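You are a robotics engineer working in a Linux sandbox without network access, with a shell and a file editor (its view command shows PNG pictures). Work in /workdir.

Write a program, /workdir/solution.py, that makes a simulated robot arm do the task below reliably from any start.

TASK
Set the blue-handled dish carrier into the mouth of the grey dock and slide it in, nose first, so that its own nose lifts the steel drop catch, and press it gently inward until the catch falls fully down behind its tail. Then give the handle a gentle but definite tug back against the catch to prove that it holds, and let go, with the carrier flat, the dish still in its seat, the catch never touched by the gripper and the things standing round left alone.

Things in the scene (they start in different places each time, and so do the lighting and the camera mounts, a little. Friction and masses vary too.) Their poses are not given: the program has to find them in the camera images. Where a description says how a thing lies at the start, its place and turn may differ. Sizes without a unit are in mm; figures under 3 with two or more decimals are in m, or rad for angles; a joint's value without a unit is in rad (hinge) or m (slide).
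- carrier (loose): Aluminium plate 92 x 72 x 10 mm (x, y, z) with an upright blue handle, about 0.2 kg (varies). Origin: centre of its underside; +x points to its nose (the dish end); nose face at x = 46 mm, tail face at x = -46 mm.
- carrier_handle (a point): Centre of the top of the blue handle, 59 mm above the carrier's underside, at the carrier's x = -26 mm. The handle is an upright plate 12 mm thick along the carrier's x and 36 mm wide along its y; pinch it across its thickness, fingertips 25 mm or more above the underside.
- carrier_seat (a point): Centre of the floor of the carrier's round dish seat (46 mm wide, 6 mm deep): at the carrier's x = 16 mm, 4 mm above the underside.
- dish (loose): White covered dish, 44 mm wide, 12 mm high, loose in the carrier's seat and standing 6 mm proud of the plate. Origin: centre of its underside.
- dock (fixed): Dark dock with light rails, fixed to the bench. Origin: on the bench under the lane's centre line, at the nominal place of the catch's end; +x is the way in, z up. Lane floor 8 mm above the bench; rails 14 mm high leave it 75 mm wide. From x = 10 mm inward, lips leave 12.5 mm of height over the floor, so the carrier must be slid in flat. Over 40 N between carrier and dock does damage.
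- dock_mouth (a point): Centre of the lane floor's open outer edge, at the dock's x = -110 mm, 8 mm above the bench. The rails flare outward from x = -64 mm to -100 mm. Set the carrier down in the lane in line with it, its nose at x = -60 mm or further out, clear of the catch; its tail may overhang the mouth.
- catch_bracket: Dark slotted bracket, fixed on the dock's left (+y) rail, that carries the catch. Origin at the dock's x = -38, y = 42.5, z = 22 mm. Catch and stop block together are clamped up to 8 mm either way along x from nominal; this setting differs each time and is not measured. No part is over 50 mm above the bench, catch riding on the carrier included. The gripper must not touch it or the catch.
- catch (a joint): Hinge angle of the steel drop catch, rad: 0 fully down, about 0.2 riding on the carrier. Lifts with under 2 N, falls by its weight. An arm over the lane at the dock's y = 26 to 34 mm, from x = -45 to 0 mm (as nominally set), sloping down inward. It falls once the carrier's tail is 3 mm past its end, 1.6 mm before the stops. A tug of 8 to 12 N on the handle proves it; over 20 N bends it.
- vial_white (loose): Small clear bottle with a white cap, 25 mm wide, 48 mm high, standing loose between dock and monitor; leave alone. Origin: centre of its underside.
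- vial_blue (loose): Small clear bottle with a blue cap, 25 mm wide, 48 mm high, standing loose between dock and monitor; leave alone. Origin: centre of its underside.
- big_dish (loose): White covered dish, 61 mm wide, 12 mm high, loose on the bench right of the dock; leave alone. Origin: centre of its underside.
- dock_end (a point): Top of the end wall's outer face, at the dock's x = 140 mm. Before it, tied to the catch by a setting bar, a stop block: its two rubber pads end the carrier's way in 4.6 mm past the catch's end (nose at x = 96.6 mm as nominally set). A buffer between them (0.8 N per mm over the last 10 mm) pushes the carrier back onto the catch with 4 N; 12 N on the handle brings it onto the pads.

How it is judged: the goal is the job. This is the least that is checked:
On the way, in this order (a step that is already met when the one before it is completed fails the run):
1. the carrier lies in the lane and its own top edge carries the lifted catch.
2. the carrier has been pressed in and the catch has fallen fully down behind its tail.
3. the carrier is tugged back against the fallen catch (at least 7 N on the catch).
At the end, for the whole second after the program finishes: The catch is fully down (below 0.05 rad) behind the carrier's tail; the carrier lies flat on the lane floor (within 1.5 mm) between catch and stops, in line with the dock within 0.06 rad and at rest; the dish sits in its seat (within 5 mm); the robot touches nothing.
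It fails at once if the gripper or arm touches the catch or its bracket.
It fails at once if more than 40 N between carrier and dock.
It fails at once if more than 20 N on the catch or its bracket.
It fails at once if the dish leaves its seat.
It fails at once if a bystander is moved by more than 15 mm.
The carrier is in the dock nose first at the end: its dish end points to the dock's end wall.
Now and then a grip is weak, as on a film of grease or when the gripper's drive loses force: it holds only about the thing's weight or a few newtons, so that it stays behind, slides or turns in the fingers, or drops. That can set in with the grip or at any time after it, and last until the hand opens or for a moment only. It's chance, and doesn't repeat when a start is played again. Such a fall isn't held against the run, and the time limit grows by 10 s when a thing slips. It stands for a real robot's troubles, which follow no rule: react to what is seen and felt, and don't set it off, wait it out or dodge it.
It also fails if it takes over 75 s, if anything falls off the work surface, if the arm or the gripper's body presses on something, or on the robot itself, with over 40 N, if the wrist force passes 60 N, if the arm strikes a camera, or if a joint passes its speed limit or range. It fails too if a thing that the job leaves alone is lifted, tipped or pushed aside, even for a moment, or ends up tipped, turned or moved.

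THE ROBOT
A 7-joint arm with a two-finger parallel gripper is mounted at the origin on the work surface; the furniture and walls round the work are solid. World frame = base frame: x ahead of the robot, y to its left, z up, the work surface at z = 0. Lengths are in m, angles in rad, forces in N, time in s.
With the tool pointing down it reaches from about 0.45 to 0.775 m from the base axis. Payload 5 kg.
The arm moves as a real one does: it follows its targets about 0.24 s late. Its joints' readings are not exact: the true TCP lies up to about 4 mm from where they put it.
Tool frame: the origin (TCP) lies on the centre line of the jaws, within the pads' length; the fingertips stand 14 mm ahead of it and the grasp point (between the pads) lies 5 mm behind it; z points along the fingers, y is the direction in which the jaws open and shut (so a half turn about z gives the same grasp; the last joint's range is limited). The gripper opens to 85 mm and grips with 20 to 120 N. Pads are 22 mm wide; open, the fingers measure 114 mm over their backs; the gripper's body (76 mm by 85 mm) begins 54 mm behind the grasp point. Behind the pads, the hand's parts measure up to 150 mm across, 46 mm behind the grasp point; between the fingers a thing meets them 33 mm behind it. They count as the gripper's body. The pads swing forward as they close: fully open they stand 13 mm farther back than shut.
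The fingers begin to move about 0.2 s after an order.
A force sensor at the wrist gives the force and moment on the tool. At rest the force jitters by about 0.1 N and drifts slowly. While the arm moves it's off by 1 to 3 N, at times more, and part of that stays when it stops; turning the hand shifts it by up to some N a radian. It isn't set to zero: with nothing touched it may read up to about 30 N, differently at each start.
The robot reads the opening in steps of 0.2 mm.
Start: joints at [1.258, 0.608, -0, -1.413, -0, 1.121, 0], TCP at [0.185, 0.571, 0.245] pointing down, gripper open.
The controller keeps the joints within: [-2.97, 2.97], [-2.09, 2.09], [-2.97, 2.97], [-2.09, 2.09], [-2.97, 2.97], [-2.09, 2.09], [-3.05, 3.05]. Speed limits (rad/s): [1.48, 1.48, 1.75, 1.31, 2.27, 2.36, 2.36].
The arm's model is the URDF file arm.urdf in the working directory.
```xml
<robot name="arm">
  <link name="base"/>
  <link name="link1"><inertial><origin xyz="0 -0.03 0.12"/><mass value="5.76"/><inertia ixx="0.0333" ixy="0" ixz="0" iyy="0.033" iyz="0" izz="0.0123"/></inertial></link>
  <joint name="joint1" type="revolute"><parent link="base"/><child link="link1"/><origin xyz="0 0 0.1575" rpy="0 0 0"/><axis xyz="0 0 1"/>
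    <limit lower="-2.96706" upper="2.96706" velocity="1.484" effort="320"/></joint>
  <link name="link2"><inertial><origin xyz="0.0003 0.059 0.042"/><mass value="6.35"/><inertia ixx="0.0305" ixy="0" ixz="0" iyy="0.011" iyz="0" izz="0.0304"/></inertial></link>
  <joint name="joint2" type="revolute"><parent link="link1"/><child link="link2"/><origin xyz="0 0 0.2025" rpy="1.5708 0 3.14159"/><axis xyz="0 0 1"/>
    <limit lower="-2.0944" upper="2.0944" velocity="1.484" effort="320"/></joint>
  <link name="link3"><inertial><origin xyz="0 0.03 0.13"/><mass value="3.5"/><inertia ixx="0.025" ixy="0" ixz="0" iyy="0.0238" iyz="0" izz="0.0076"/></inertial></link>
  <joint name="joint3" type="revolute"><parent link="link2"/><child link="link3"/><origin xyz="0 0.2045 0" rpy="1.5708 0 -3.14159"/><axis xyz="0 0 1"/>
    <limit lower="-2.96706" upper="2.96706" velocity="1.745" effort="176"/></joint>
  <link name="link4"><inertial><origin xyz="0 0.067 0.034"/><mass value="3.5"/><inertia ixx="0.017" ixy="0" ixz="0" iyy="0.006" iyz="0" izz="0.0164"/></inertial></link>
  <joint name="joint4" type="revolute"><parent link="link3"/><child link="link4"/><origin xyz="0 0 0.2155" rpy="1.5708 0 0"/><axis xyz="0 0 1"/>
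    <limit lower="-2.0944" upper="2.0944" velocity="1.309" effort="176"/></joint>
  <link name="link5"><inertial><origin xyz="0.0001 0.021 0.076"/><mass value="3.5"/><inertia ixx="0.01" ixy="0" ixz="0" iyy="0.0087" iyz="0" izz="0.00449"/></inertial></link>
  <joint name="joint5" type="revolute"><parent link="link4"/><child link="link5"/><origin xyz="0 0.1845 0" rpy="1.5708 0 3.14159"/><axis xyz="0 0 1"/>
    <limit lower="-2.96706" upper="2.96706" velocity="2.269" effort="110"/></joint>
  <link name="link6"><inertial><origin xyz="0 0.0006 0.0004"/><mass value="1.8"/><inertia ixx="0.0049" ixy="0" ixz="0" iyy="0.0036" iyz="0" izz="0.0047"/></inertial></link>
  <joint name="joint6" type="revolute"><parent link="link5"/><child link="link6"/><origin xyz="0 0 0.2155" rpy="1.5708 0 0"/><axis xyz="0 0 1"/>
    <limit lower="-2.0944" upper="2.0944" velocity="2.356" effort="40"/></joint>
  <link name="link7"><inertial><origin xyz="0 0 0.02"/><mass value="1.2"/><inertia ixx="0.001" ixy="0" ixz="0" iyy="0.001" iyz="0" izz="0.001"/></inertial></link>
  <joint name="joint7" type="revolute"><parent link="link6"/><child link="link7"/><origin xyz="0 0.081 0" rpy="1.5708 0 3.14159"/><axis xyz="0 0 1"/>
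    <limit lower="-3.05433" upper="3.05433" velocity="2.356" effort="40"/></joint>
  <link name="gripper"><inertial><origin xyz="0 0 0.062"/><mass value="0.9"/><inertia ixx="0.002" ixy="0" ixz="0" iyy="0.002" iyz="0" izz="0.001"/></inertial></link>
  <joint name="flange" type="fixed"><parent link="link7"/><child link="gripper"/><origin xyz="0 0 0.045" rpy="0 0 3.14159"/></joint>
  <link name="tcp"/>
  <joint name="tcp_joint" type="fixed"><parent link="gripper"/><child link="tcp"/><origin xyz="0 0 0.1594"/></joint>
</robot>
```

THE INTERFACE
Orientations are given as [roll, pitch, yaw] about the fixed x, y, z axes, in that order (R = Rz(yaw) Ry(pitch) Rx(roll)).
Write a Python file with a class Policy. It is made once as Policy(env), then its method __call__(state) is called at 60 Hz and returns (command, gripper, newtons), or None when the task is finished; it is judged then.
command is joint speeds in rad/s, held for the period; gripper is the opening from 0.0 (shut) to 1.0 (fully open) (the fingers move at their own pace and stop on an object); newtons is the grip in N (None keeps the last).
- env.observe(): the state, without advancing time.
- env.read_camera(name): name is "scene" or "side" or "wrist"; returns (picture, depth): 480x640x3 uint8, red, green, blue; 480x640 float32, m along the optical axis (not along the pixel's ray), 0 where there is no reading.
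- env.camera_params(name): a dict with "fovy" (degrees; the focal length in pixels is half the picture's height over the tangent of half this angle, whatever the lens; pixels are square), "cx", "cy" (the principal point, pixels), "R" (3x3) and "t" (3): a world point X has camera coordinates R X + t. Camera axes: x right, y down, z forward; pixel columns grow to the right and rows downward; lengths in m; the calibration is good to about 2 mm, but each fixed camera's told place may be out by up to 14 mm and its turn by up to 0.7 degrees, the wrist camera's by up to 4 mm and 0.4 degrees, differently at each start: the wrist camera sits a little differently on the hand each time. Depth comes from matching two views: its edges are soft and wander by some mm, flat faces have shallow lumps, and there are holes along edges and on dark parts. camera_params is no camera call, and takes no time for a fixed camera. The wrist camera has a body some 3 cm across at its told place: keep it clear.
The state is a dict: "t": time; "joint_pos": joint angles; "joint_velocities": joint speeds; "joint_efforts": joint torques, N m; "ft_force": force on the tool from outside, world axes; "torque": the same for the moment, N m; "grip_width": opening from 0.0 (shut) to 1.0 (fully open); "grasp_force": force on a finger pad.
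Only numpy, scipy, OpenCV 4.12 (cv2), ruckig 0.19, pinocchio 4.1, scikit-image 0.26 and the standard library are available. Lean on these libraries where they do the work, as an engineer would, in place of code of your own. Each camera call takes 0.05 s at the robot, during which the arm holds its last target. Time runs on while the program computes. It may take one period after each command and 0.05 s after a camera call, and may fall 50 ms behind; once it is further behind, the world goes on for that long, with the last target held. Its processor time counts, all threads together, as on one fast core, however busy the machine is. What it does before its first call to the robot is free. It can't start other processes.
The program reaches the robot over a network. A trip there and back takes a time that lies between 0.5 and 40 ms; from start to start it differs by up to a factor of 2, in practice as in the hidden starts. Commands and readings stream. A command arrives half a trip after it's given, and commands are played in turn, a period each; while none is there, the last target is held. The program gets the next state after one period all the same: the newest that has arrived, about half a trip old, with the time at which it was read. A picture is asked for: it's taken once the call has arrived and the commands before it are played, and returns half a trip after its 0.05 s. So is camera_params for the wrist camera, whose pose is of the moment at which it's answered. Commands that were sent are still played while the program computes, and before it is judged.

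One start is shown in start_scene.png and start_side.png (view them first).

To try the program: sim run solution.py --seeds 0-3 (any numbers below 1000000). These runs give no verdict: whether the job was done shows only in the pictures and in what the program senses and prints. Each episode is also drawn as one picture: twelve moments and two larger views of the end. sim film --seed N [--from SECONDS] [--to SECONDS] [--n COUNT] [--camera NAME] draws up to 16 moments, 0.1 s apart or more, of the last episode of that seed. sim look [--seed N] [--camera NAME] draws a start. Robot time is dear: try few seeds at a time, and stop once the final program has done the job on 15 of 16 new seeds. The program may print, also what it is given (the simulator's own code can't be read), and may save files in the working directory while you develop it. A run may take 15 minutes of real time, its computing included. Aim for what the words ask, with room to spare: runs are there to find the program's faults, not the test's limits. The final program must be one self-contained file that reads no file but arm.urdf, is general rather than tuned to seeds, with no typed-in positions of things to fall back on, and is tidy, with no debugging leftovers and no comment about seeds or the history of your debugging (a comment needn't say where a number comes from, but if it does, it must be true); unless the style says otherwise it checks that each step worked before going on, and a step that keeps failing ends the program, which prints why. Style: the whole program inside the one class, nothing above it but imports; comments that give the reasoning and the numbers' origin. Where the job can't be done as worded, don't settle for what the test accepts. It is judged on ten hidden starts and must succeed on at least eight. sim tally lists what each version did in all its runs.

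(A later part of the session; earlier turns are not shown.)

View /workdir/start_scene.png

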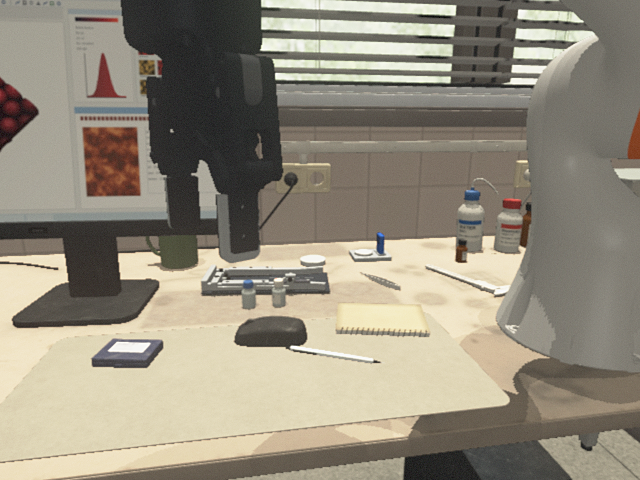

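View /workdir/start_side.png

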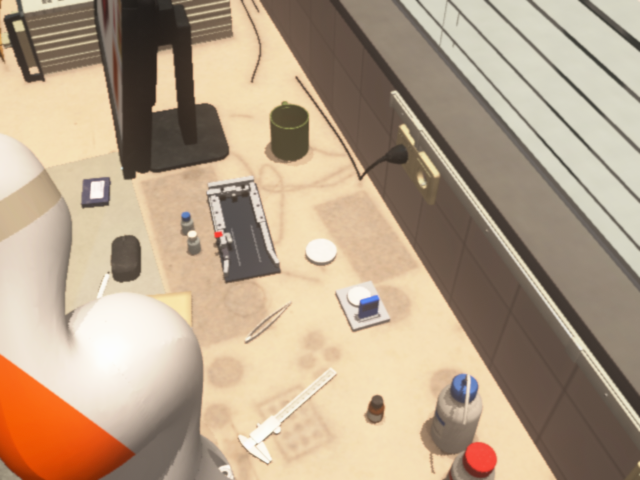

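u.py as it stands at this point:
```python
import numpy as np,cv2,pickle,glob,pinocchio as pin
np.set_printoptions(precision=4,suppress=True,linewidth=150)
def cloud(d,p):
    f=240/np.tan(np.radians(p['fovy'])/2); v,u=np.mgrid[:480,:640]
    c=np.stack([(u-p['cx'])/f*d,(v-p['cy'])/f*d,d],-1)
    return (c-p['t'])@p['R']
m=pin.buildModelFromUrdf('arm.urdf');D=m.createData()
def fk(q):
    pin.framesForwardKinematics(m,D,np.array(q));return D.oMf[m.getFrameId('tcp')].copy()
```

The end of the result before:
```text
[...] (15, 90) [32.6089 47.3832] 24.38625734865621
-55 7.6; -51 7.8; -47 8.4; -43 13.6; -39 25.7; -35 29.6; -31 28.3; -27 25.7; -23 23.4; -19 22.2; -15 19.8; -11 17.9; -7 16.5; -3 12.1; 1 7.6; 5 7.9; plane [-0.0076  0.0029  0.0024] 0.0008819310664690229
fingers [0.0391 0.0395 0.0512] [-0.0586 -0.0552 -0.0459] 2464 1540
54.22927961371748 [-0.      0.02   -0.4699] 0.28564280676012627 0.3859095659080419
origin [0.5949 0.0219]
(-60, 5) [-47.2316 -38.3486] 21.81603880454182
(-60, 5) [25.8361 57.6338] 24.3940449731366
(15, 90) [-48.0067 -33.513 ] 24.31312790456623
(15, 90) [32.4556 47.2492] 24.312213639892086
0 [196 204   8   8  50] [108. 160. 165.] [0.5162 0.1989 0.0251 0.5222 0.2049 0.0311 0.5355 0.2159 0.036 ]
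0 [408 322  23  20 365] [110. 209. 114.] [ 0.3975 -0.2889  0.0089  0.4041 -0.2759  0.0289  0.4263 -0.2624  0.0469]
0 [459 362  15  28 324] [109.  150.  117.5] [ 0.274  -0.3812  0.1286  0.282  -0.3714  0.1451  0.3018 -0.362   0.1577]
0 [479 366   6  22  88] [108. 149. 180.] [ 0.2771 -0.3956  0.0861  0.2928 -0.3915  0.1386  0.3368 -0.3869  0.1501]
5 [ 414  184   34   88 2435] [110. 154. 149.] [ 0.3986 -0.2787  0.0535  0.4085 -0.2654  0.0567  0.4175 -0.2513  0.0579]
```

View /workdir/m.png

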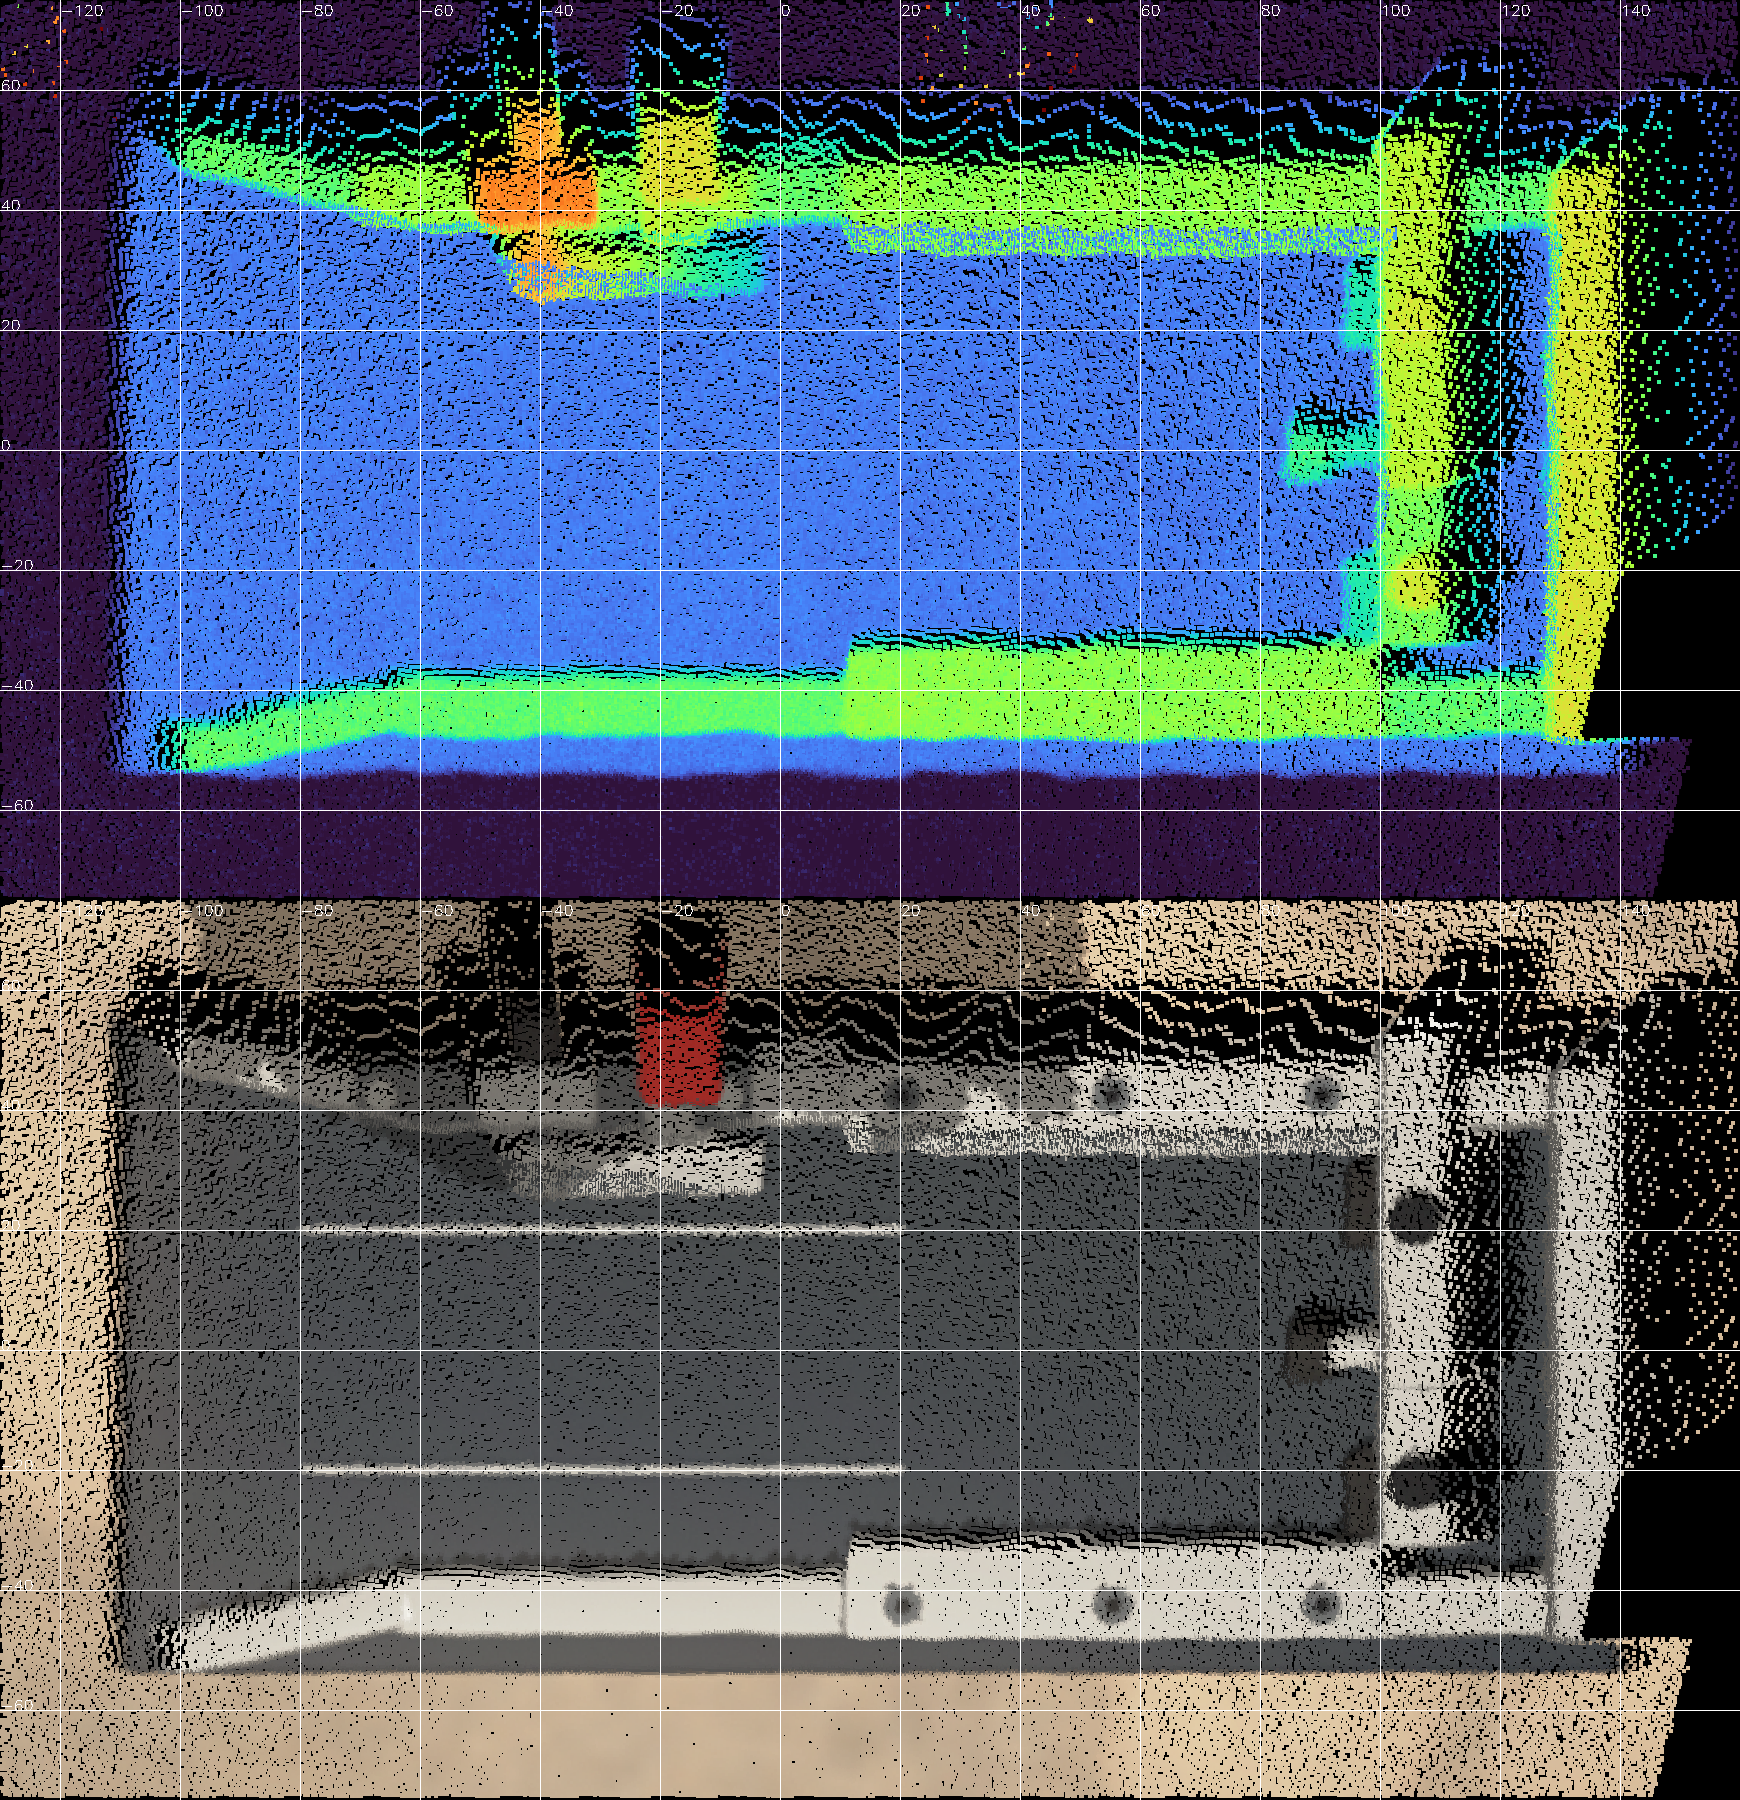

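```bash
cd /workdir; cat > solution.py <<'E'
from collections import deque

import cv2
import numpy as np
import pinocchio as pin
import ruckig
from scipy import ndimage, optimize, spatial, special


class Policy:
    """Docks the dish carrier, presses it past the drop catch and proves the catch with a tug.

    The side camera only says roughly where to look. The wrist camera's depth then locates the dock
    and the carrier, also while it is held, so that this camera's mounting error drops out of their
    alignment. Setting down, pressing and tugging end on the wrist force.

    The job is a generator that yields one command per period. Units are m, rad, N and s. Sizes are
    from the task's description unless marked "measured" (read from wrist depth pictures).
    """

    class Failure(Exception):
        """The job cannot go on."""

    class Retry(Exception):
        """A step did not work; a fresh grip on the carrier may cure it."""

    DT = 1 / 60
    LAG = 0.24
    UP = np.array([0.0, 0.0, 1.0])
    MAX_RETRIES = 4

    # Carrier, in its own frame.
    NOSE, HALF_WIDTH, PLATE_TOP = 0.046, 0.036, 0.010
    HANDLE_X, HANDLE_TOP, HANDLE_THICKNESS = -0.026, 0.059, 0.012
    SEAT_X, DISH_TOP = 0.016, 0.016

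    # Dock, in its own frame. PADS and the catch's end (0) shift with the catch's setting.
    FLOOR, MOUTH, PADS, BUFFER_STROKE, PLAY = 0.008, -0.110, 0.0966, 0.010, 0.0046

    # Places of the carrier's nose along the dock.
    NOSE_STAGED = -0.122    # lined up, just outside the mouth
    NOSE_SET_DOWN = -0.067  # outside -60 mm, where the flare leaves over 2 mm on each side
    NOSE_LODGED = -0.035    # stands on the floor unaided and has not met the catch yet

    # Hand.
    STROKE = 0.085
    APPROACH_GAP = 0.040    # 14 mm clear of each face of the handle
    GRIP_FORCE = 60.0       # pressing levers about 20 N onto the pads' edges
    GRIP_HEIGHT = 0.045     # TCP over the underside: fingertips at 31 mm, 25 mm being the least
    HOVER = 0.050           # back from the grip: fingertips 22 mm over the handle
    CARRY_HEIGHT = 0.030    # clears the rails (22 mm), yet a fall would be short

    PRESS_FORCE = 13.0      # 12 N brings the carrier onto the pads
    TUG_FORCE = 10.0        # the middle of 8 to 12 N

    def __init__(self, env):
        self.env = env
        self.model = pin.buildModelFromUrdf("arm.urdf")
        self.data = self.model.createData()
        self.tcp = self.model.getFrameId("tcp")
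        self.carrier_outline = self._outline([[(-46, -36), (46, -36), (46, 36), (-46, 36)]])
        # Top faces of a rail with its flare, its lip and half the end wall (mm, measured).
        rail = np.array([(-100, 46), (-64, 37.5), (10, 37.5), (10, 33), (100, 33), (100, 37.5),
                         (128, 37.5), (128, 0), (140, 0), (140, 47.5), (-64, 47.5), (-100, 54.5)])
        self.dock_outline = self._outline([rail, rail * (1, -1)])

        self.state = None
        self.forces = deque(maxlen=12)
        self.q = None           # joint targets
        self.pose = None        # TCP pose at those targets
        self.gap = self.STROKE  # ordered opening
        self.camera = None      # wrist camera's pose in the tool frame
        self.rays = None        # its pixels' rays
        self.obstacles = None   # tall things, as a tree of points
        self.dock = None
        self.setting = None     # shift of catch and stop block along the dock
        self.held = None        # carrier's pose in the tool frame while it is gripped
        self.held_gap = None    # opening with the handle gripped
        self.airborne = False
        self.zero = None        # wrist force reading with nothing pushed against
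        self.job = self._run()

    def __call__(self, state):
        self.state = state
        self.forces.append(np.array(state["ft_force"]))
        return next(self.job, None)

    # ------------------------------------------------------------------ the job

    def _run(self):
        self.q = np.array(self.state["joint_pos"])
        self.pose = self._fk(self.q)
        try:
            carrier = yield from self._survey()
            retries, proved = 0, False
            while not proved:
                try:
                    proved = yield from self._work_with_one_grip(carrier)
                except self.Retry as trouble:
                    retries += 1
                    print(f"{self.state['t']:.1f} s: {trouble}")
                    if self.airborne:
                        yield from self._put_down()
                yield from self._let_go()
                if retries > self.MAX_RETRIES:
                    raise self.Failure(f"{retries} attempts went wrong, for the reasons above")
                carrier = yield from self._look_for_carrier()
            self._check_result(carrier)
            print("Done: the carrier is docked and the catch held the tug.")
        except (self.Failure, self.Retry) as reason:
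            print(f"Stopped: {reason}")

    def _survey(self):
        """Locates the dock and the carrier; ends with the hand over the carrier."""
        params = self.env.camera_params("wrist")
        self.camera = self.pose.actInv(self._camera_pose(params))
        self.rays = self._pixel_rays(params)
        rough_dock, rough_carrier, tall = self._insist(self._read_side_view, "dock and carrier")
        self.obstacles = spatial.cKDTree(tall)

        # From 0.14 m up the whole dock is in the picture, anywhere in this sideways range.
        view = self._clearest([rough_dock * self._hand(-0.015, y, 0.14) for y in (0.01, -0.01, 0.03)])
        yield from self._swing_to(view)
        self._calibrate_wrist_camera()
        self.dock, self.setting = self._insist(lambda: self._find_dock(rough_dock), "dock")
        # The dock was seen by both cameras, which gives the side camera's sideways error.
        self.obstacles = spatial.cKDTree(tall + self.dock.translation - rough_dock.translation)

        yield from self._move(self._backed_off(self._plan_grip(rough_carrier), self.HOVER + 0.01))
        return (yield from self._look_for_carrier())

    def _work_with_one_grip(self, carrier):
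        """Takes the job on from wherever the carrier lies. True once the catch is proved."""
        in_lane = self._lies_in_lane(carrier)
        if in_lane:
            # The rails hide the plate's sides, but they also fix its sideways place and turn.
            carrier = self._in_lane(self.dock.actInv(carrier).translation[0] + self.NOSE)
        yield from self._grip(carrier)
        if not in_lane:
            yield from self._carry(carrier)
            yield from self._set_down()
            if self._tilt(self.pose) > 0.1:
                # A hand that leant away from the wall would now lean over the catch.
                yield from self._slide_to(self.NOSE_LODGED)
                return False
        yield from self._press_and_tug()
        return True

    def _grip(self, carrier):
        grip = self._plan_grip(carrier)
        self.gap = self.APPROACH_GAP
        yield from self._move(self._backed_off(grip, self.HOVER - 0.01), settle=0.1)
        yield from self._move(grip, speed=0.06, settle=0.15)
        self.gap = 0.0
        deadline = self.state["t"] + 2.0
        while self._opening() > self.HANDLE_THICKNESS + 0.002 and self.state["t"] < deadline:
            yield from self._wait(self.DT)
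        yield from self._wait(0.4)
        if abs(self._opening() - self.HANDLE_THICKNESS) > 0.003:
            raise self.Retry("the fingers did not close on the handle")
        self.held, self.held_gap = self.pose.actInv(carrier), self._opening()
        self.zero = self._force(12)

    def _carry(self, carrier):
        """Brings the carrier over the mouth, looking at it in the hand after every leg."""
        x, y, z = carrier.translation
        lifted = self._planar(x, y, max(self.CARRY_HEIGHT, z + 0.01), self._yaw(carrier))
        legs = [lifted]
        along, across, _ = self.dock.actInv(carrier).translation
        lined_up = abs(across) < 0.01 and abs(self._yaw(self.dock.actInv(carrier))) < 0.15
        if not (lined_up and along + self.NOSE > self.NOSE_STAGED):
            # Join the dock's axis before going along it: that passes what stands beside the dock.
            staged = self._in_lane(self.NOSE_STAGED, self.CARRY_HEIGHT)
            if along + self.NOSE < self.NOSE_STAGED - 0.03:
                legs.append(self._in_lane(along + self.NOSE + 0.02, self.CARRY_HEIGHT))
            legs.append(staged)
        legs.append(self._in_lane(self.NOSE_SET_DOWN, self.CARRY_HEIGHT - 0.004))
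        self.airborne = True
        for leg in legs:
            yield from self._move(leg * self.held.inverse(), speed=0.10)
            self._check_carrier_in_hand()

    def _set_down(self):
        """Lowers the carrier between the flares until the floor is felt."""
        yield from self._move(self._in_lane(self.NOSE_SET_DOWN, self.FLOOR + 0.0025) * self.held.inverse(),
                              speed=0.02, settle=0.55)
        self._check_carrier_in_hand()
        self.zero = self._force(12)
        lowest = self.pose.translation[2] - 0.007
        # The floor takes the carrier's weight (2 N) first; 3.5 N means it is well down.
        while self._load()[2] < 3.5:
            if self.pose.translation[2] < lowest:
                raise self.Retry("the lane floor was not felt")
            yield self._nudge((0, 0, -0.002))
        yield from self._halt()
        self.airborne = False
        self._check_carrier_in_hand()
        if abs((self._measured_pose() * self.held).translation[2] - self.FLOOR) > 0.002:
            raise self.Retry("the carrier did not come down on the lane floor")

    def _slide_to(self, nose):
        """Slides along the free lane, where friction and the catch take only a few N."""
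        left = nose - self._nose(self.pose)
        for share in np.diff(self._profile(abs(left) / 0.025), prepend=0.0):
            if np.abs(self._load()).max() > 12.0:
                yield from self._halt()
                raise self.Retry("the carrier jammed in the lane")
            yield self._nudge(self._give_way(left * share / self.DT))
        yield from self._wait(0.6)

    def _press_and_tug(self):
        pads = self.PADS + self.setting
        free = pads - self.BUFFER_STROKE - 0.003
        if self._nose(self.pose) < pads - self.PLAY - 0.002:
            yield from self._slide_to(free)
            # The sensor's offset has wandered on the way, so take it again short of the buffer.
            self.zero = self.zero + self._load(12)[0] * self.dock.rotation[:, 0]

        if not (yield from self._lean_on(+1, self.PRESS_FORCE, pads)):
            raise self.Retry("the stops were not felt")
        pressed = self._nose(self._measured_pose())
        if pressed < pads - 0.003:
            yield from self._ease_to(pressed - 0.004)
            raise self.Retry("the carrier stuck short of the stops")

        if not (yield from self._lean_on(-1, self.TUG_FORCE, pressed - self.PLAY)):
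            raise self.Retry("the catch did not hold the tug")
        # Take the pull off before letting go; the buffer then rests the carrier on the catch.
        yield from self._ease_to(pressed - self.PLAY)

    def _lean_on(self, sense, newtons, contact):
        """Pushes (sense +1) or pulls (-1) with the given force against something that is expected
        with the nose at `contact`. False if it is not there within 5 mm."""
        steady, deadline = 0.0, self.state["t"] + 10.0
        while steady < 0.4:
            left = sense * (contact - self._nose(self.pose))
            if left < -0.005 or self.state["t"] > deadline:
                return False
            missing = newtons + sense * self._load()[0]
            steady = steady + self.DT if abs(missing) < 0.8 else 0.0
            if left > 0.0015 and missing > 4.0:
                speed = 0.006
            else:
                speed = np.clip(0.00012 * missing, -0.001, 0.001)
            yield self._nudge(self._give_way(sense * speed))
        return True

    def _ease_to(self, nose):
        way = nose - self._nose(self.pose)
        yield from self._move(self._shifted(self.pose, way * self.dock.rotation[:, 0]), speed=0.006,
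                              settle=0.2, guard=25.0)

    def _put_down(self):
        """After trouble in the air: lowers what is still in the hand onto whatever is under it."""
        self.held, self.airborne = None, False
        yield from self._wait(0.4)

    def _let_go(self):
        self.held, self.gap = None, self.APPROACH_GAP
        deadline = self.state["t"] + 2.0
        while self._opening() < self.APPROACH_GAP - 0.005:
            if self.state["t"] > deadline:
                raise self.Failure("the hand does not open")
            yield from self._wait(self.DT)
        yield from self._move(self._backed_off(self.pose, self.HOVER), speed=0.10)

    def _look_for_carrier(self):
        """Locates the free carrier from where the hand is, or failing that from higher up."""
        carrier = self._find_carrier(self._wrist_view())
        if carrier is None:
            yield from self._move(self._backed_off(self.pose, 0.04))
            carrier = self._insist(lambda: self._find_carrier(self._wrist_view()), "carrier")
        return carrier

    # ------------------------------------------------------------------ checks

    def _lies_in_lane(self, carrier):
        local = self.dock.actInv(carrier)
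        x, y, z = local.translation
        return (x > self.MOUTH and abs(y) < 0.006 and abs(z - self.FLOOR) < 0.003
                and abs(self._yaw(local)) < 0.08 and self._tilt(local) < 0.03)

    def _grip_failed(self):
        """The fingers closed on nothing, were forced apart or lost their force."""
        return self.held is not None and (abs(self._opening() - self.held_gap) > 0.0015
                                          or self.state["grasp_force"] < 0.25 * self.GRIP_FORCE)

    def _check_carrier_in_hand(self):
        """Measures the carrier's pose in the hand anew. A change well above the fit's scatter is a slip."""
        hand = self._measured_pose()
        for _ in range(2):
            seen = self._find_carrier(self._wrist_view(), hand * self.held)
            if seen is not None:
                distance, angle = self._separation(hand * self.held, seen)
                if distance < 0.003 and angle < 0.04:
                    self.held = hand.actInv(seen)
                    return
        raise self.Retry("the carrier slipped in the fingers")

    def _check_result(self, carrier):
        tail = self.dock.actInv(carrier).translation[0] - self.NOSE - self.setting
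        if not (self._lies_in_lane(carrier) and -0.0025 < tail < self.PLAY + 0.002):
            raise self.Failure("the carrier did not stay between catch and stops")
        x, y, z = self._into(carrier, self._wrist_view()[1]).T
        lid = z[np.hypot(x - self.SEAT_X, y) < 0.018]
        if np.count_nonzero(abs(lid - self.DISH_TOP) < 0.002) < max(100, 0.8 * np.count_nonzero(lid < 0.04)):
            raise self.Failure("the dish is not in its seat")

    def _insist(self, find, name):
        """Depth holes and noise differ from picture to picture, so a miss is worth another look."""
        for _ in range(3):
            found = find()
            if found is not None:
                return found
        raise self.Failure(f"could not find the {name}")

    # ------------------------------------------------------------------ seeing

    def _read_side_view(self):
        """Rough poses of dock and carrier, and the points of tall things near them; None on a miss."""
        params = self.env.camera_params("side")
        picture, depth = self.env.read_camera("side")
        rays = self._pixel_rays(params)
        local = rays * depth[..., None]
        camera = self._levelled(self._camera_pose(params), local[depth > 0][::20])
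        points, eye = self._out_of(camera, local), camera.translation
        hsv = cv2.cvtColor(picture, cv2.COLOR_RGB2HSV)
        low = (depth > 0) & (points[..., 2] > -0.008) & (points[..., 2] < 0.075)
        high = points[(depth > 0) & (points[..., 2] > 0.09)][::3]

        # The handle is the largest low blue patch that is not the foot of something tall.
        handles = [patch for patch in self._patches(self._blue(hsv) & low, points, 60)
                   if np.sum(np.linalg.norm(high[:, :2] - patch.mean(0)[:2], axis=1) < 0.03) < 20]
        if not handles:
            return None
        handle = np.median(max(handles, key=len), axis=0)[:2]

        # The dish, 42 mm from the handle, is the whitest thing around it and gives the heading.
        whiteness = picture.min(axis=2).astype(np.float32)

        def mean_whiteness(places, samples):
            world = self._place(places, samples[:, :2])
            world = np.dstack([world, np.broadcast_to(samples[:, 2], world.shape[:2])])
            return ndimage.map_coordinates(whiteness, self._project(params, self._into(camera, world)),
                                           order=1).mean(axis=1)

        def about(anchor, at):
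            """Every (x, y, yaw) of a body that has its point `anchor` at the world point `at`."""
            places = np.c_[np.zeros((180, 2)), np.linspace(-np.pi, np.pi, 180, endpoint=False)]
            places[:, :2] = at - self._place(places, np.array([anchor]))[:, 0]
            return places

        lid = np.array([(self.SEAT_X + r * np.cos(a), r * np.sin(a), self.DISH_TOP)
                        for r in (0.008, 0.018) for a in np.linspace(-1.6, 1.6, 9)])
        places = about((self.HANDLE_X, 0.0), handle)
        x, y, yaw = places[np.argmax(mean_whiteness(places, lid))]
        carrier = self._planar(x, y, 0.0, yaw)

        # The catch has a red tab at the dock's (-14, 48, 30) mm (measured, as nominally set).
        # Around each low red patch, search for light rails on both sides of a dark lane.
        rails = np.array([(x, y, 0.022) for x in np.linspace(-0.06, 0.12, 19) for y in (-0.042, 0.042)]
                         + [(0.134, y, 0.03) for y in np.linspace(-0.04, 0.04, 5)]
                         + [(self.MOUTH - 0.005, y, self.FLOOR) for y in np.linspace(-0.04, 0.04, 9)])
        lane = np.array([(x, y, self.FLOOR) for x in np.linspace(-0.106, 0.07, 12) for y in (-0.025, 0, 0.012)])
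        places = [about((-0.014 + dx, 0.048 + dy), self._onto_level(eye, patch, 0.03).mean(0))
                  for patch in self._patches(self._red(hsv) & low, points, 8)
                  for dx in (-0.008, -0.004, 0.0, 0.004, 0.008) for dy in (-0.003, 0.0, 0.003)]
        if not places:
            return None
        places = np.vstack(places)
        contrast = mean_whiteness(places, rails) - mean_whiteness(places, lane)
        if contrast.max() < 20:
            return None
        x, y, yaw = places[np.argmax(contrast)]

        # Within 0.3 m of the base axis the side camera sees only the arm itself.
        return self._planar(x, y, 0.0, yaw), carrier, high[np.hypot(high[:, 0], high[:, 1]) > 0.3]

    def _wrist_view(self):
        """The camera's place, and the world points and HSV colours of the pixels that have a depth."""
        picture, depth = self.env.read_camera("wrist")
        camera = self._measured_pose() * self.camera
        # Every second pixel still gives a point per mm at these distances.
        depth, rays = depth[::2, ::2], self.rays[::2, ::2]
        valid = depth > 0
        hsv = cv2.cvtColor(picture, cv2.COLOR_RGB2HSV)[::2, ::2]
        return camera.translation.copy(), self._out_of(camera, rays[valid] * depth[valid, None]), hsv[valid]

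    def _calibrate_wrist_camera(self):
        """Corrects the told mount: the bench is the plane z = 0, and the open pads lie evenly about the TCP."""
        hand = self._measured_pose()
        local = self._into(hand * self.camera, self._wrist_view()[1])
        self.camera = hand.actInv(self._levelled(hand * self.camera, local[::5]))
        x, y, z = self._out_of(self.camera, local).T
        pads = y[(abs(x) < 0.006) & (z > -0.03) & (z < -0.008) & (abs(abs(y) - 0.05) < 0.015)]
        if min(np.sum(pads > 0), np.sum(pads < 0)) < 20:
            raise self.Failure("the wrist camera does not see the fingers")
        middle = (np.percentile(pads[pads > 0], 10) + np.percentile(pads[pads < 0], 90)) / 2
        self.camera = self._shifted(self.camera, (0.0, -middle, 0.0))

    def _find_dock(self, rough):
        """The dock's pose and the catch's setting; None on a miss."""
        eye, points, _ = self._wrist_view()
        x, y, z = self._into(rough, points).T
        points = points[(x > -0.13) & (x < 0.165) & (abs(y) < 0.08) & (z < 0.034)]
        # Rail tops are at 22 mm. Lower points count where their ray passed that level unhindered.
        on_top = points[:, 2] > 0.020
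        flat = np.where(on_top[:, None], points[:, :2], self._onto_level(eye, points, 0.022))
        guesses = self._grid((*rough.translation[:2], self._yaw(rough)), 0.024, 13, 0.08, 7)
        (x, y, yaw), match = self._fit_outline(self.dock_outline, flat, on_top, guesses)
        dock = self._planar(x, y, 0.0, yaw)

        # The stop block's top begins at x = 102.6 mm as nominally set (measured).
        x, y, z = self._into(dock, points).T
        block = x[(x > 0.085) & (x < 0.12) & (abs(y) < 0.025) & (z > 0.021)]
        if match < 0.6 or len(block) < 50:
            return None
        return dock, float(np.clip(np.percentile(block, 5) - 0.1026, -0.008, 0.008))

    def _find_carrier(self, view, expected=None):
        """The carrier's pose, tilt included; None on a miss. `expected` guides the search when
        the fingers hide most of the handle."""
        eye, points, hsv = view
        # The handle is the blue thing nearest the fingers; the tall bottle's cap is too high to be it.
        blue = points[self._blue(hsv) & (points[:, 2] > 0.02) & (points[:, 2] < 0.11)]
        if len(blue) < 40:
            return None
        nearest = np.argsort(np.linalg.norm(blue - self.pose.translation, axis=1))[:40]
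        blue = blue[np.linalg.norm(blue[:, :2] - np.median(blue[nearest, :2], axis=0), axis=1) < 0.04]
        centre = np.median(blue, axis=0)
        points = points[np.linalg.norm(points[:, :2] - centre[:2], axis=1) < 0.105]
        plate = self._find_plate_plane(points, blue)
        if plate is None:
            return None

        eye, points, blue = (self._into(plate, p) for p in (eye, points, blue))
        if expected is None:
            top = blue[blue[:, 2] > np.percentile(blue[:, 2], 95) - 0.003, :2].mean(axis=0)
            guesses = self._grid((*top, 0.0), 0.003, 3, np.pi, 91)
            guesses[:, :2] -= self.HANDLE_X * np.c_[np.cos(guesses[:, 2]), np.sin(guesses[:, 2])]
        else:
            guess = plate.actInv(expected)
            guesses = self._grid((*guess.translation[:2], self._yaw(guess)), 0.009, 7, 0.06, 5)
        # Points above the plate (dish, handle, fingers, rails) say nothing about its outline.
        points = points[points[:, 2] < 0.0015]
        (x, y, yaw), match = self._fit_outline(self.carrier_outline, self._onto_level(eye, points, 0.0),
                                               points[:, 2] > -0.002, guesses)
        return plate * self._planar(x, y, -self.PLATE_TOP, yaw) if match > 0.8 else None

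    def _find_plate_plane(self, points, handle):
        """A frame on the best supported plane that lies 49 mm under the handle's top (RANSAC)."""
        rng = np.random.default_rng(0)
        centre, top = np.median(handle, axis=0), np.percentile(handle[:, 2], 95)
        near = points[(np.linalg.norm(points[:, :2] - centre[:2], axis=1) < 0.075)
                      & (abs(top - 0.049 - points[:, 2]) < 0.03)]
        if len(near) < 500:
            return None
        a, b, c = rng.choice(near, (3, 4000))
        normals = np.cross(b - a, c - a)
        normals *= (np.sign(normals[:, 2]) / (np.linalg.norm(normals, axis=1) + 1e-12))[:, None]
        offsets = np.sum(normals * a, axis=1)
        rise = np.percentile(rng.choice(handle, 100) @ normals.T, 95, axis=0) - offsets
        fitting = (normals[:, 2] > 0.85) & (abs(rise - self.HANDLE_TOP + self.PLATE_TOP) < 0.002)
        if not fitting.any():
            return None
        normals, offsets = normals[fitting], offsets[fitting]
        best = np.argmax(np.sum(abs(rng.choice(near, 1500) @ normals.T - offsets) < 0.0008, axis=0))
        return self._refine_plane(near, normals[best], offsets[best], (0.0015, 0.0012, 0.0012))

    def _levelled(self, camera, local):
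        """The camera's pose, turned about its centre and raised so that the bench is at z = 0."""
        bench = self._refine_plane(self._out_of(camera, local), self.UP, 0.0,
                                   (0.03, 0.015, 0.008, 0.005, 0.004, 0.003, 0.003))
        height = bench.actInv(camera).translation[2]
        return pin.SE3(bench.rotation.T @ camera.rotation, np.r_[camera.translation[:2], height])

    def _refine_plane(self, points, normal, offset, bands):
        """Refits a plane to the points within each band in turn; returns a frame with z along its normal."""
        for band in bands:
            inliers = points[abs(points @ normal - offset) < band]
            if len(inliers) < 3:
                raise self.Failure("a flat face is missing from the depth picture")
            centre = inliers.mean(axis=0)
            normal = np.linalg.eigh(np.cov(inliers.T))[1][:, 0]
            normal = normal * np.sign(normal[2])
            offset = centre @ normal
        return pin.SE3(pin.Quaternion.FromTwoVectors(self.UP, normal).matrix(), centre)

    @staticmethod
    def _outline(polygons):
        """Signed distance (positive inside) to polygons given in mm: 4 cells per mm, origin at cell (400, 800)."""
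        mask = np.zeros((800, 1600), np.uint8)
        for polygon in polygons:
            cv2.fillPoly(mask, [np.round(4 * np.array(polygon) + (800, 400)).astype(np.int32)], 1)
        inward, outward = (cv2.distanceTransform(m, cv2.DIST_L2, cv2.DIST_MASK_PRECISE) for m in (mask, 1 - mask))
        return (inward - outward).astype(float) / 4000

    def _fit_outline(self, outline, points, inside, guesses):
        """The (x, y, yaw) at which the outline best parts the `inside` points from the others, and
        the share of the points within it that belong there."""
        def depth_inside(places, xy, order):
            cos, sin = np.cos(places[:, 2:]), np.sin(places[:, 2:])
            dx, dy = xy[:, 0] - places[:, :1], xy[:, 1] - places[:, 1:2]
            cells = [400 + 4000 * (cos * dy - sin * dx), 800 + 4000 * (cos * dx + sin * dy)]
            return ndimage.map_coordinates(outline, cells, order=order, mode="nearest")

        if np.count_nonzero(inside) < 300:
            return guesses[0], 0.0
        thin = slice(None, None, max(1, len(points) // 1500))
        votes = (depth_inside(guesses, points[thin], 0) > 0) @ np.where(inside[thin], 1.0, -1.0)
        place = guesses[np.argmax(votes)]
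        # A soft edge pulls in from the grid's spacing; a sharp one then averages the edges' wander.
        for softness in (0.0015, 0.0005):
            edge = abs(depth_inside(place[None], points, 0)[0]) < 5 * softness
            xy, wanted = points[edge], inside[edge]
            place = optimize.least_squares(
                lambda p: special.expit(depth_inside(p[None], xy, 1)[0] / softness) - wanted,
                place, x_scale=(0.001, 0.001, 0.02), max_nfev=12).x
        within = depth_inside(place[None], points, 0)[0] > 0
        return place, np.count_nonzero(inside & within) / max(np.count_nonzero(within), 500)

    @staticmethod
    def _grid(centre, shift, shifts, turn, turns):
        steps = np.linspace(-shift, shift, shifts)
        return np.stack(np.meshgrid(steps, steps, np.linspace(-turn, turn, turns)), -1).reshape(-1, 3) + centre

    @staticmethod
    def _blue(hsv):
        return (hsv[..., 0] > 100) & (hsv[..., 0] < 128) & (hsv[..., 1] > 90) & (hsv[..., 2] > 25)

    @staticmethod
    def _red(hsv):
        return ((hsv[..., 0] < 7) | (hsv[..., 0] > 172)) & (hsv[..., 1] > 120) & (hsv[..., 2] > 70)

    @staticmethod
    def _patches(mask, points, least):
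        count, labels, stats, _ = cv2.connectedComponentsWithStats(mask.astype(np.uint8))
        return [points[labels == i] for i in range(1, count) if stats[i, cv2.CC_STAT_AREA] >= least]

    @staticmethod
    def _camera_pose(params):
        return pin.SE3(np.array(params["R"]), np.array(params["t"])).inverse()

    @staticmethod
    def _focal(params):
        return 240 / np.tan(np.radians(params["fovy"]) / 2)

    def _pixel_rays(self, params):
        rows, columns = np.mgrid[:480, :640]
        focal = self._focal(params)
        return np.dstack([(columns - params["cx"]) / focal, (rows - params["cy"]) / focal, np.ones(rows.shape)])

    def _project(self, params, local):
        """Rows and columns of points given in the camera's frame."""
        scale = self._focal(params) / local[..., 2]
        return [params["cy"] + scale * local[..., 1], params["cx"] + scale * local[..., 0]]

    @staticmethod
    def _onto_level(eye, points, level):
        """Where the rays from the eye through the points cross the plane z = level."""
        return eye[:2] + (points[:, :2] - eye[:2]) * (level - eye[2]) / (points[:, 2:] - eye[2])

    # ------------------------------------------------------------------ planning

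    @staticmethod
    def _hand(x, y, z, lean=0.0):
        """A TCP pose in the carrier's or dock's frame: pointing down, jaws along x, the camera on the
        right (the left is beyond the last joint's range at some starts), the wrist leaning left."""
        down = pin.rpy.rpyToMatrix(np.pi, 0.0, -np.pi / 2)
        return pin.SE3(pin.rpy.rpyToMatrix(-lean, 0.0, 0.0) @ down, np.array([x, y, z]))

    def _plan_grip(self, carrier):
        """The flat handle can be pinched at any lean; leaning draws the camera in from the wall."""
        leans = (0.0,) if self._lies_in_lane(carrier) else (0.0, 0.08, 0.16, 0.24)
        return self._clearest([carrier * self._hand(self.HANDLE_X, 0.0, self.GRIP_HEIGHT, lean)
                               for lean in leans], self.HOVER + 0.01)

    def _clearest(self, poses, approach=0.0):
        """The first reachable pose that keeps 20 mm from all tall things, or else the clearest."""
        # Spheres around the camera, the gripper's body, the flange and the wrist.
        centres = np.array([self.camera.translation, (0, 0, -0.09), (0, 0, -0.18), (0, 0, -0.285)])
        radii = np.array([0.025, 0.055, 0.055, 0.08])

        def room(pose):
            way = [self._out_of(self._backed_off(pose, back), centres) for back in np.linspace(0, approach, 3)]
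            # The fifth nearest point, so that stray depth readings do not count.
            return min(0.02, (self.obstacles.query(way, k=5)[0][..., -1] - radii).min())

        reachable = [pose for pose in poses if self._ik(pose, self._facing(pose)) is not None]
        if not reachable:
            raise self.Failure("the work is out of the arm's reach")
        return max(reachable, key=room)

    def _in_lane(self, nose, height=FLOOR):
        """The carrier's pose on the dock's axis."""
        return self.dock * self._planar(nose - self.NOSE, 0.0, height, 0.0)

    def _nose(self, hand):
        """The nose's place along the dock when this hand holds the handle."""
        return self.dock.actInv(hand).translation[0] - self.HANDLE_X + self.NOSE

    # ------------------------------------------------------------------ moving

    def _swing_to(self, goal):
        """Turns the base with the arm folded in as far as the elbow's range allows and the camera
        turned aside, which keeps the hand inside the furniture that stands round the work."""
        def folded(pose):
            bearing = self._facing(pose)[0]
            tucked = self._planar(0.0, 0.0, 0.0, bearing + np.pi / 2) * self._hand(0.0, -0.39, 0.26)
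            return self._reach(tucked, self._facing(tucked))

        above = self._shifted(goal, 0.0 * self.UP)
        for target in (folded(self.pose), folded(goal)):
            start = self.q
            for share in self._profile(np.max(abs(target - start) / (0.6 * self.model.velocityLimit))):
                yield self._command(start + share * (target - start))
        yield from self._move(above)

    def _move(self, goal, speed=0.2, settle=0.45, guard=15.0):
        """A straight move of the TCP that stops at an unexpected force or a failing grip."""
        start, before = self.pose, self._force()
        distance, angle = self._separation(start, goal)
        turn = pin.log3(start.rotation.T @ goal.rotation)
        shares = self._profile(max(distance / speed, angle / 0.8))
        for share in np.r_[shares, np.ones(round(settle / self.DT))]:
            if np.linalg.norm(self._force() - before) > guard:
                yield from self._halt()
                raise self.Retry("the hand met something on its way")
            if self._grip_failed():
                raise self.Retry("the grip gave way")
            pose = pin.SE3(start.rotation @ pin.exp3(share * turn),
                           start.translation + share * (goal.translation - start.translation))
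            yield self._command(self._reach(pose, self.q))

    def _profile(self, cruise_time):
        """The share of the way done at each period, jerk limited, with ramps of at most 0.4 s."""
        rate = 1 / max(cruise_time, 0.01)
        order, path = ruckig.InputParameter(1), ruckig.Trajectory(1)
        order.current_position, order.target_position = [0.0], [1.0]
        order.max_velocity, order.max_acceleration, order.max_jerk = [rate], [rate / 0.25], [rate / 0.0375]
        ruckig.Ruckig(1).calculate(order, path)
        times = np.arange(self.DT, path.duration + self.DT, self.DT)
        return np.array([path.at_time(min(t, path.duration))[0][0] for t in times])

    def _nudge(self, velocity):
        """One period of travel with the carrier, the velocity in the dock's axes."""
        if self._grip_failed():
            raise self.Retry("the grip gave way")
        step = self.dock.rotation @ np.asarray(velocity) * self.DT
        return self._command(self._reach(self._shifted(self.pose, step), self.q))

    def _give_way(self, speed):
        """A velocity along the lane that yields to rails and floor beyond the sensor's 3 N of error."""
        load = self._load()[1:]
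        return np.r_[speed, np.clip(0.00005 * (load - np.clip(load, -3.0, 3.0)), -0.002, 0.002)]

    def _halt(self):
        """The targets run ahead of the arm: take them back to where it is, so that it presses no further."""
        start, target = self.q, np.array(self.state["joint_pos"])
        periods = max(2, int(np.ceil(np.max(abs(target - start) / (0.5 * self.model.velocityLimit)) / self.DT)))
        for share in np.linspace(0, 1, periods + 1)[1:]:
            yield self._command(start + share * (target - start))
        yield from self._wait(0.4)

    def _wait(self, seconds):
        for _ in range(round(seconds / self.DT)):
            yield self._command(self.q)

    def _command(self, q):
        speeds = (q - self.q) / self.DT
        if np.any(abs(speeds) > 0.9 * self.model.velocityLimit):
            raise self.Failure("a move would be too fast for a joint")
        self.q, self.pose = q, self._fk(q)
        return speeds, self.gap / self.STROKE, self.GRIP_FORCE

    # ------------------------------------------------------------------ senses and kinematics

    def _force(self, periods=3):
        return np.mean(list(self.forces)[-periods:], axis=0)

    def _load(self, periods=3):
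        """The force on the hand from outside, in the dock's axes."""
        return self.dock.rotation.T @ (self._force(periods) - self.zero)

    def _opening(self):
        return self.state["grip_width"] * self.STROKE

    def _measured_pose(self):
        return self._fk(np.array(self.state["joint_pos"]))

    def _fk(self, q):
        pin.framesForwardKinematics(self.model, self.data, q)
        return self.data.oMf[self.tcp].copy()

    def _ik(self, pose, q):
        """Newton's method with the third joint left alone, so the elbow stays up; None if out of range."""
        q, free = q.copy(), [0, 1, 3, 4, 5, 6]
        for _ in range(40):
            error = pin.log6(self._fk(q).actInv(pose)).vector
            if abs(error).max() < 1e-8:
                return q if np.all(abs(q) < self.model.upperPositionLimit - 0.015) else None
            jacobian = pin.computeFrameJacobian(self.model, self.data, q, self.tcp)[:, free]
            step = np.linalg.lstsq(jacobian, error, rcond=None)[0]
            q[free] += step * min(1.0, 0.3 / abs(step).max())
        return None

    def _reach(self, pose, q):
        q = self._ik(pose, q)
        if q is None:
            raise self.Failure("a move would leave the arm's reach")
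        return q

    def _facing(self, pose):
        """The present joint targets with the base turned towards the pose."""
        return np.r_[np.arctan2(pose.translation[1], pose.translation[0]), self.q[1:]]

    # ------------------------------------------------------------------ geometry

    @staticmethod
    def _planar(x, y, z, yaw):
        return pin.SE3(pin.rpy.rpyToMatrix(0.0, 0.0, yaw), np.array([x, y, z]))

    @staticmethod
    def _shifted(pose, shift):
        return pin.SE3(pose.rotation, pose.translation + shift)

    def _backed_off(self, hand, distance):
        return self._shifted(hand, -distance * hand.rotation[:, 2])

    @staticmethod
    def _separation(a, b):
        between = a.actInv(b)
        return np.linalg.norm(between.translation), np.linalg.norm(pin.log3(between.rotation))

    @staticmethod
    def _yaw(pose):
        return np.arctan2(pose.rotation[1, 0], pose.rotation[0, 0])

    @staticmethod
    def _tilt(pose):
        return np.arccos(min(1.0, abs(pose.rotation[2, 2])))

    @staticmethod
    def _into(frame, points):
        return (points - frame.translation) @ frame.rotation

    @staticmethod
    def _out_of(frame, points):
        return points @ frame.rotation.T + frame.translation

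    @staticmethod
    def _place(places, xy):
        """A body's points in the world, for each of its (x, y, yaw)."""
        cos, sin = np.cos(places[:, 2:]), np.sin(places[:, 2:])
        return places[:, None, :2] + np.dstack([cos * xy[:, 0] - sin * xy[:, 1], sin * xy[:, 0] + cos * xy[:, 1]])
E
cat > tail.py <<'E'


import pickle as _pk, time as _tm, traceback as _tb
_Base = Policy
class _Env:
    def __init__(s, env, pol): s.e, s.p = env, pol
    def camera_params(s, n):
        r = s.e.camera_params(n); s.p.par[n] = r; return r
    def read_camera(s, n):
        r = s.e.read_camera(n); p = s.p
        p.shots.append(dict(n=n, im=r[0], d=r[1], st=p.state, cam=p.camera.homogeneous.copy(), held=None if p.held is None else p.held.homogeneous.copy())); return r
class Policy(_Base):
    def __init__(s, env):
        s.shots, s.log, s.par, s.last = [], [], {}, None
        super().__init__(_Env(env, s)); np.set_printoptions(precision=2, suppress=True)
    def phase(s):
        g, o = s.job, []
        while g is not None: o.append(g.gi_code.co_name); g = g.gi_yieldfrom
        return [x for x in o if x not in ('_run', '_work_with_one_grip')]
    def __call__(s, st):
        try: r = super().__call__(st)
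        except Exception: print(_tb.format_exc()); r = None
        ph = s.phase()
        s.log.append((st, s.q.copy(), ph, None if s.zero is None else s.zero.copy()))
        if r is None:
            name = '/workdir/d/r_%d.pkl' % abs(s.par['side']['cx'] * 1000)
            print(name, 'setting %.1f' % (1000 * (s.setting or 0)))
            _pk.dump(dict(shots=s.shots, log=s.log, par=s.par, dock=None if s.dock is None else s.dock.homogeneous, setting=s.setting), open(name, 'wb'))
        return s.inject(r, ph) if r is not None else r
    def inject(s, r, ph): return r
    def _find_carrier(s, v, e=None):
        c = super()._find_carrier(v, e)
        f = lambda T: '%s %s' % (T.translation * 1000, np.degrees(pin.rpy.matrixToRpy(T.rotation)))
        if VERBOSE: print('%.1f' % s.state['t'], 'MISS' if c is None else 'dock ' + f(s.dock.actInv(c)) + ('' if e is None else ' | d ' + f(e.actInv(c))))
        return c
VERBOSE = True
E
cat > off.py <<'E'
from u import *
import time
from solution import Policy
o,log=pickle.load(open('d/p1.pkl','rb'))
class E:
    i=0
    def camera_params(s,n):return o[s.i][2]
    def read_camera(s,n):return o[s.i][:2]
e=E();p=Policy(e)
f = lambda T: None if T is None else '%s %s' % ((T.translation * 1000).round(2), np.degrees(pin.rpy.matrixToRpy(T.rotation)).round(2))
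t=time.process_time();d,c,tall=p._read_side_view();print(f(d),f(c),len(tall),time.process_time()-t)
def at(i):e.i=i;p.state={'joint_pos':o[i][3]};p.q=o[i][3];p.pose=p._fk(p.q)
at(2);p.camera=p.pose.actInv(p._camera_pose(o[2][2]));p.rays=p._pixel_rays(o[2][2]);print(f(p.camera));p._calibrate_wrist_camera();print(f(p.camera))
for i in(1,2):
    at(i);t=time.process_time();p.dock,s=p._find_dock(d);print(f(p.dock),s,time.process_time()-t)
    _,P,h=p._wrist_view();L=p._into(p.dock,P);k=(abs(abs(L[:,1])-.02)<.003)&(L[:,0]>-.08)&(L[:,0]<.02)&(h[:,2]>130)&(L[:,2]<.011);print('lines',np.polyfit(L[k,0],L[k,1]-.02*np.sign(L[k,1]),1)*1000)
for i in(4,5,6):
    at(i);t=time.process_time();c=p._find_carrier(p._wrist_view());print(f(c),time.process_time()-t)
from scipy import spatial
p.obstacles=spatial.cKDTree(tall+p.dock.translation-d.translation);print(p._tilt(p._plan_grip(c)))
E
python3 off.py
```

```text
[603.51   8.34   0.  ] [ 0. -0. 54.] [ 432.79 -262.98    0.  ] [ 0. -0. 26.] 34957 0.14435586300000014
[  80.85  -24.44 -127.62] [-18.37   0.01  89.96]
[  80.85  -20.78 -130.31] [-17.89  -0.18  89.96]
[595.31  17.71   0.  ] [ 0.   -0.   54.31] -0.0030411790903228236 0.517235095
lines [-0.5071  0.2564]
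[595.17  17.43   0.  ] [ 0.   -0.   54.39] -0.002650430832586856 0.871951385
lines [-1.7126  0.4382]
[ 428.36 -254.94    0.15] [ 0.19  0.04 29.92] 0.6087979170000004
[ 428.12 -254.36    0.17] [ 0.09  0.03 30.  ] 0.6465687310000003
[ 428.23 -254.51    0.2 ] [ 0.12  0.12 29.6 ] 0.6377987449999996
0.15800116082463467
```

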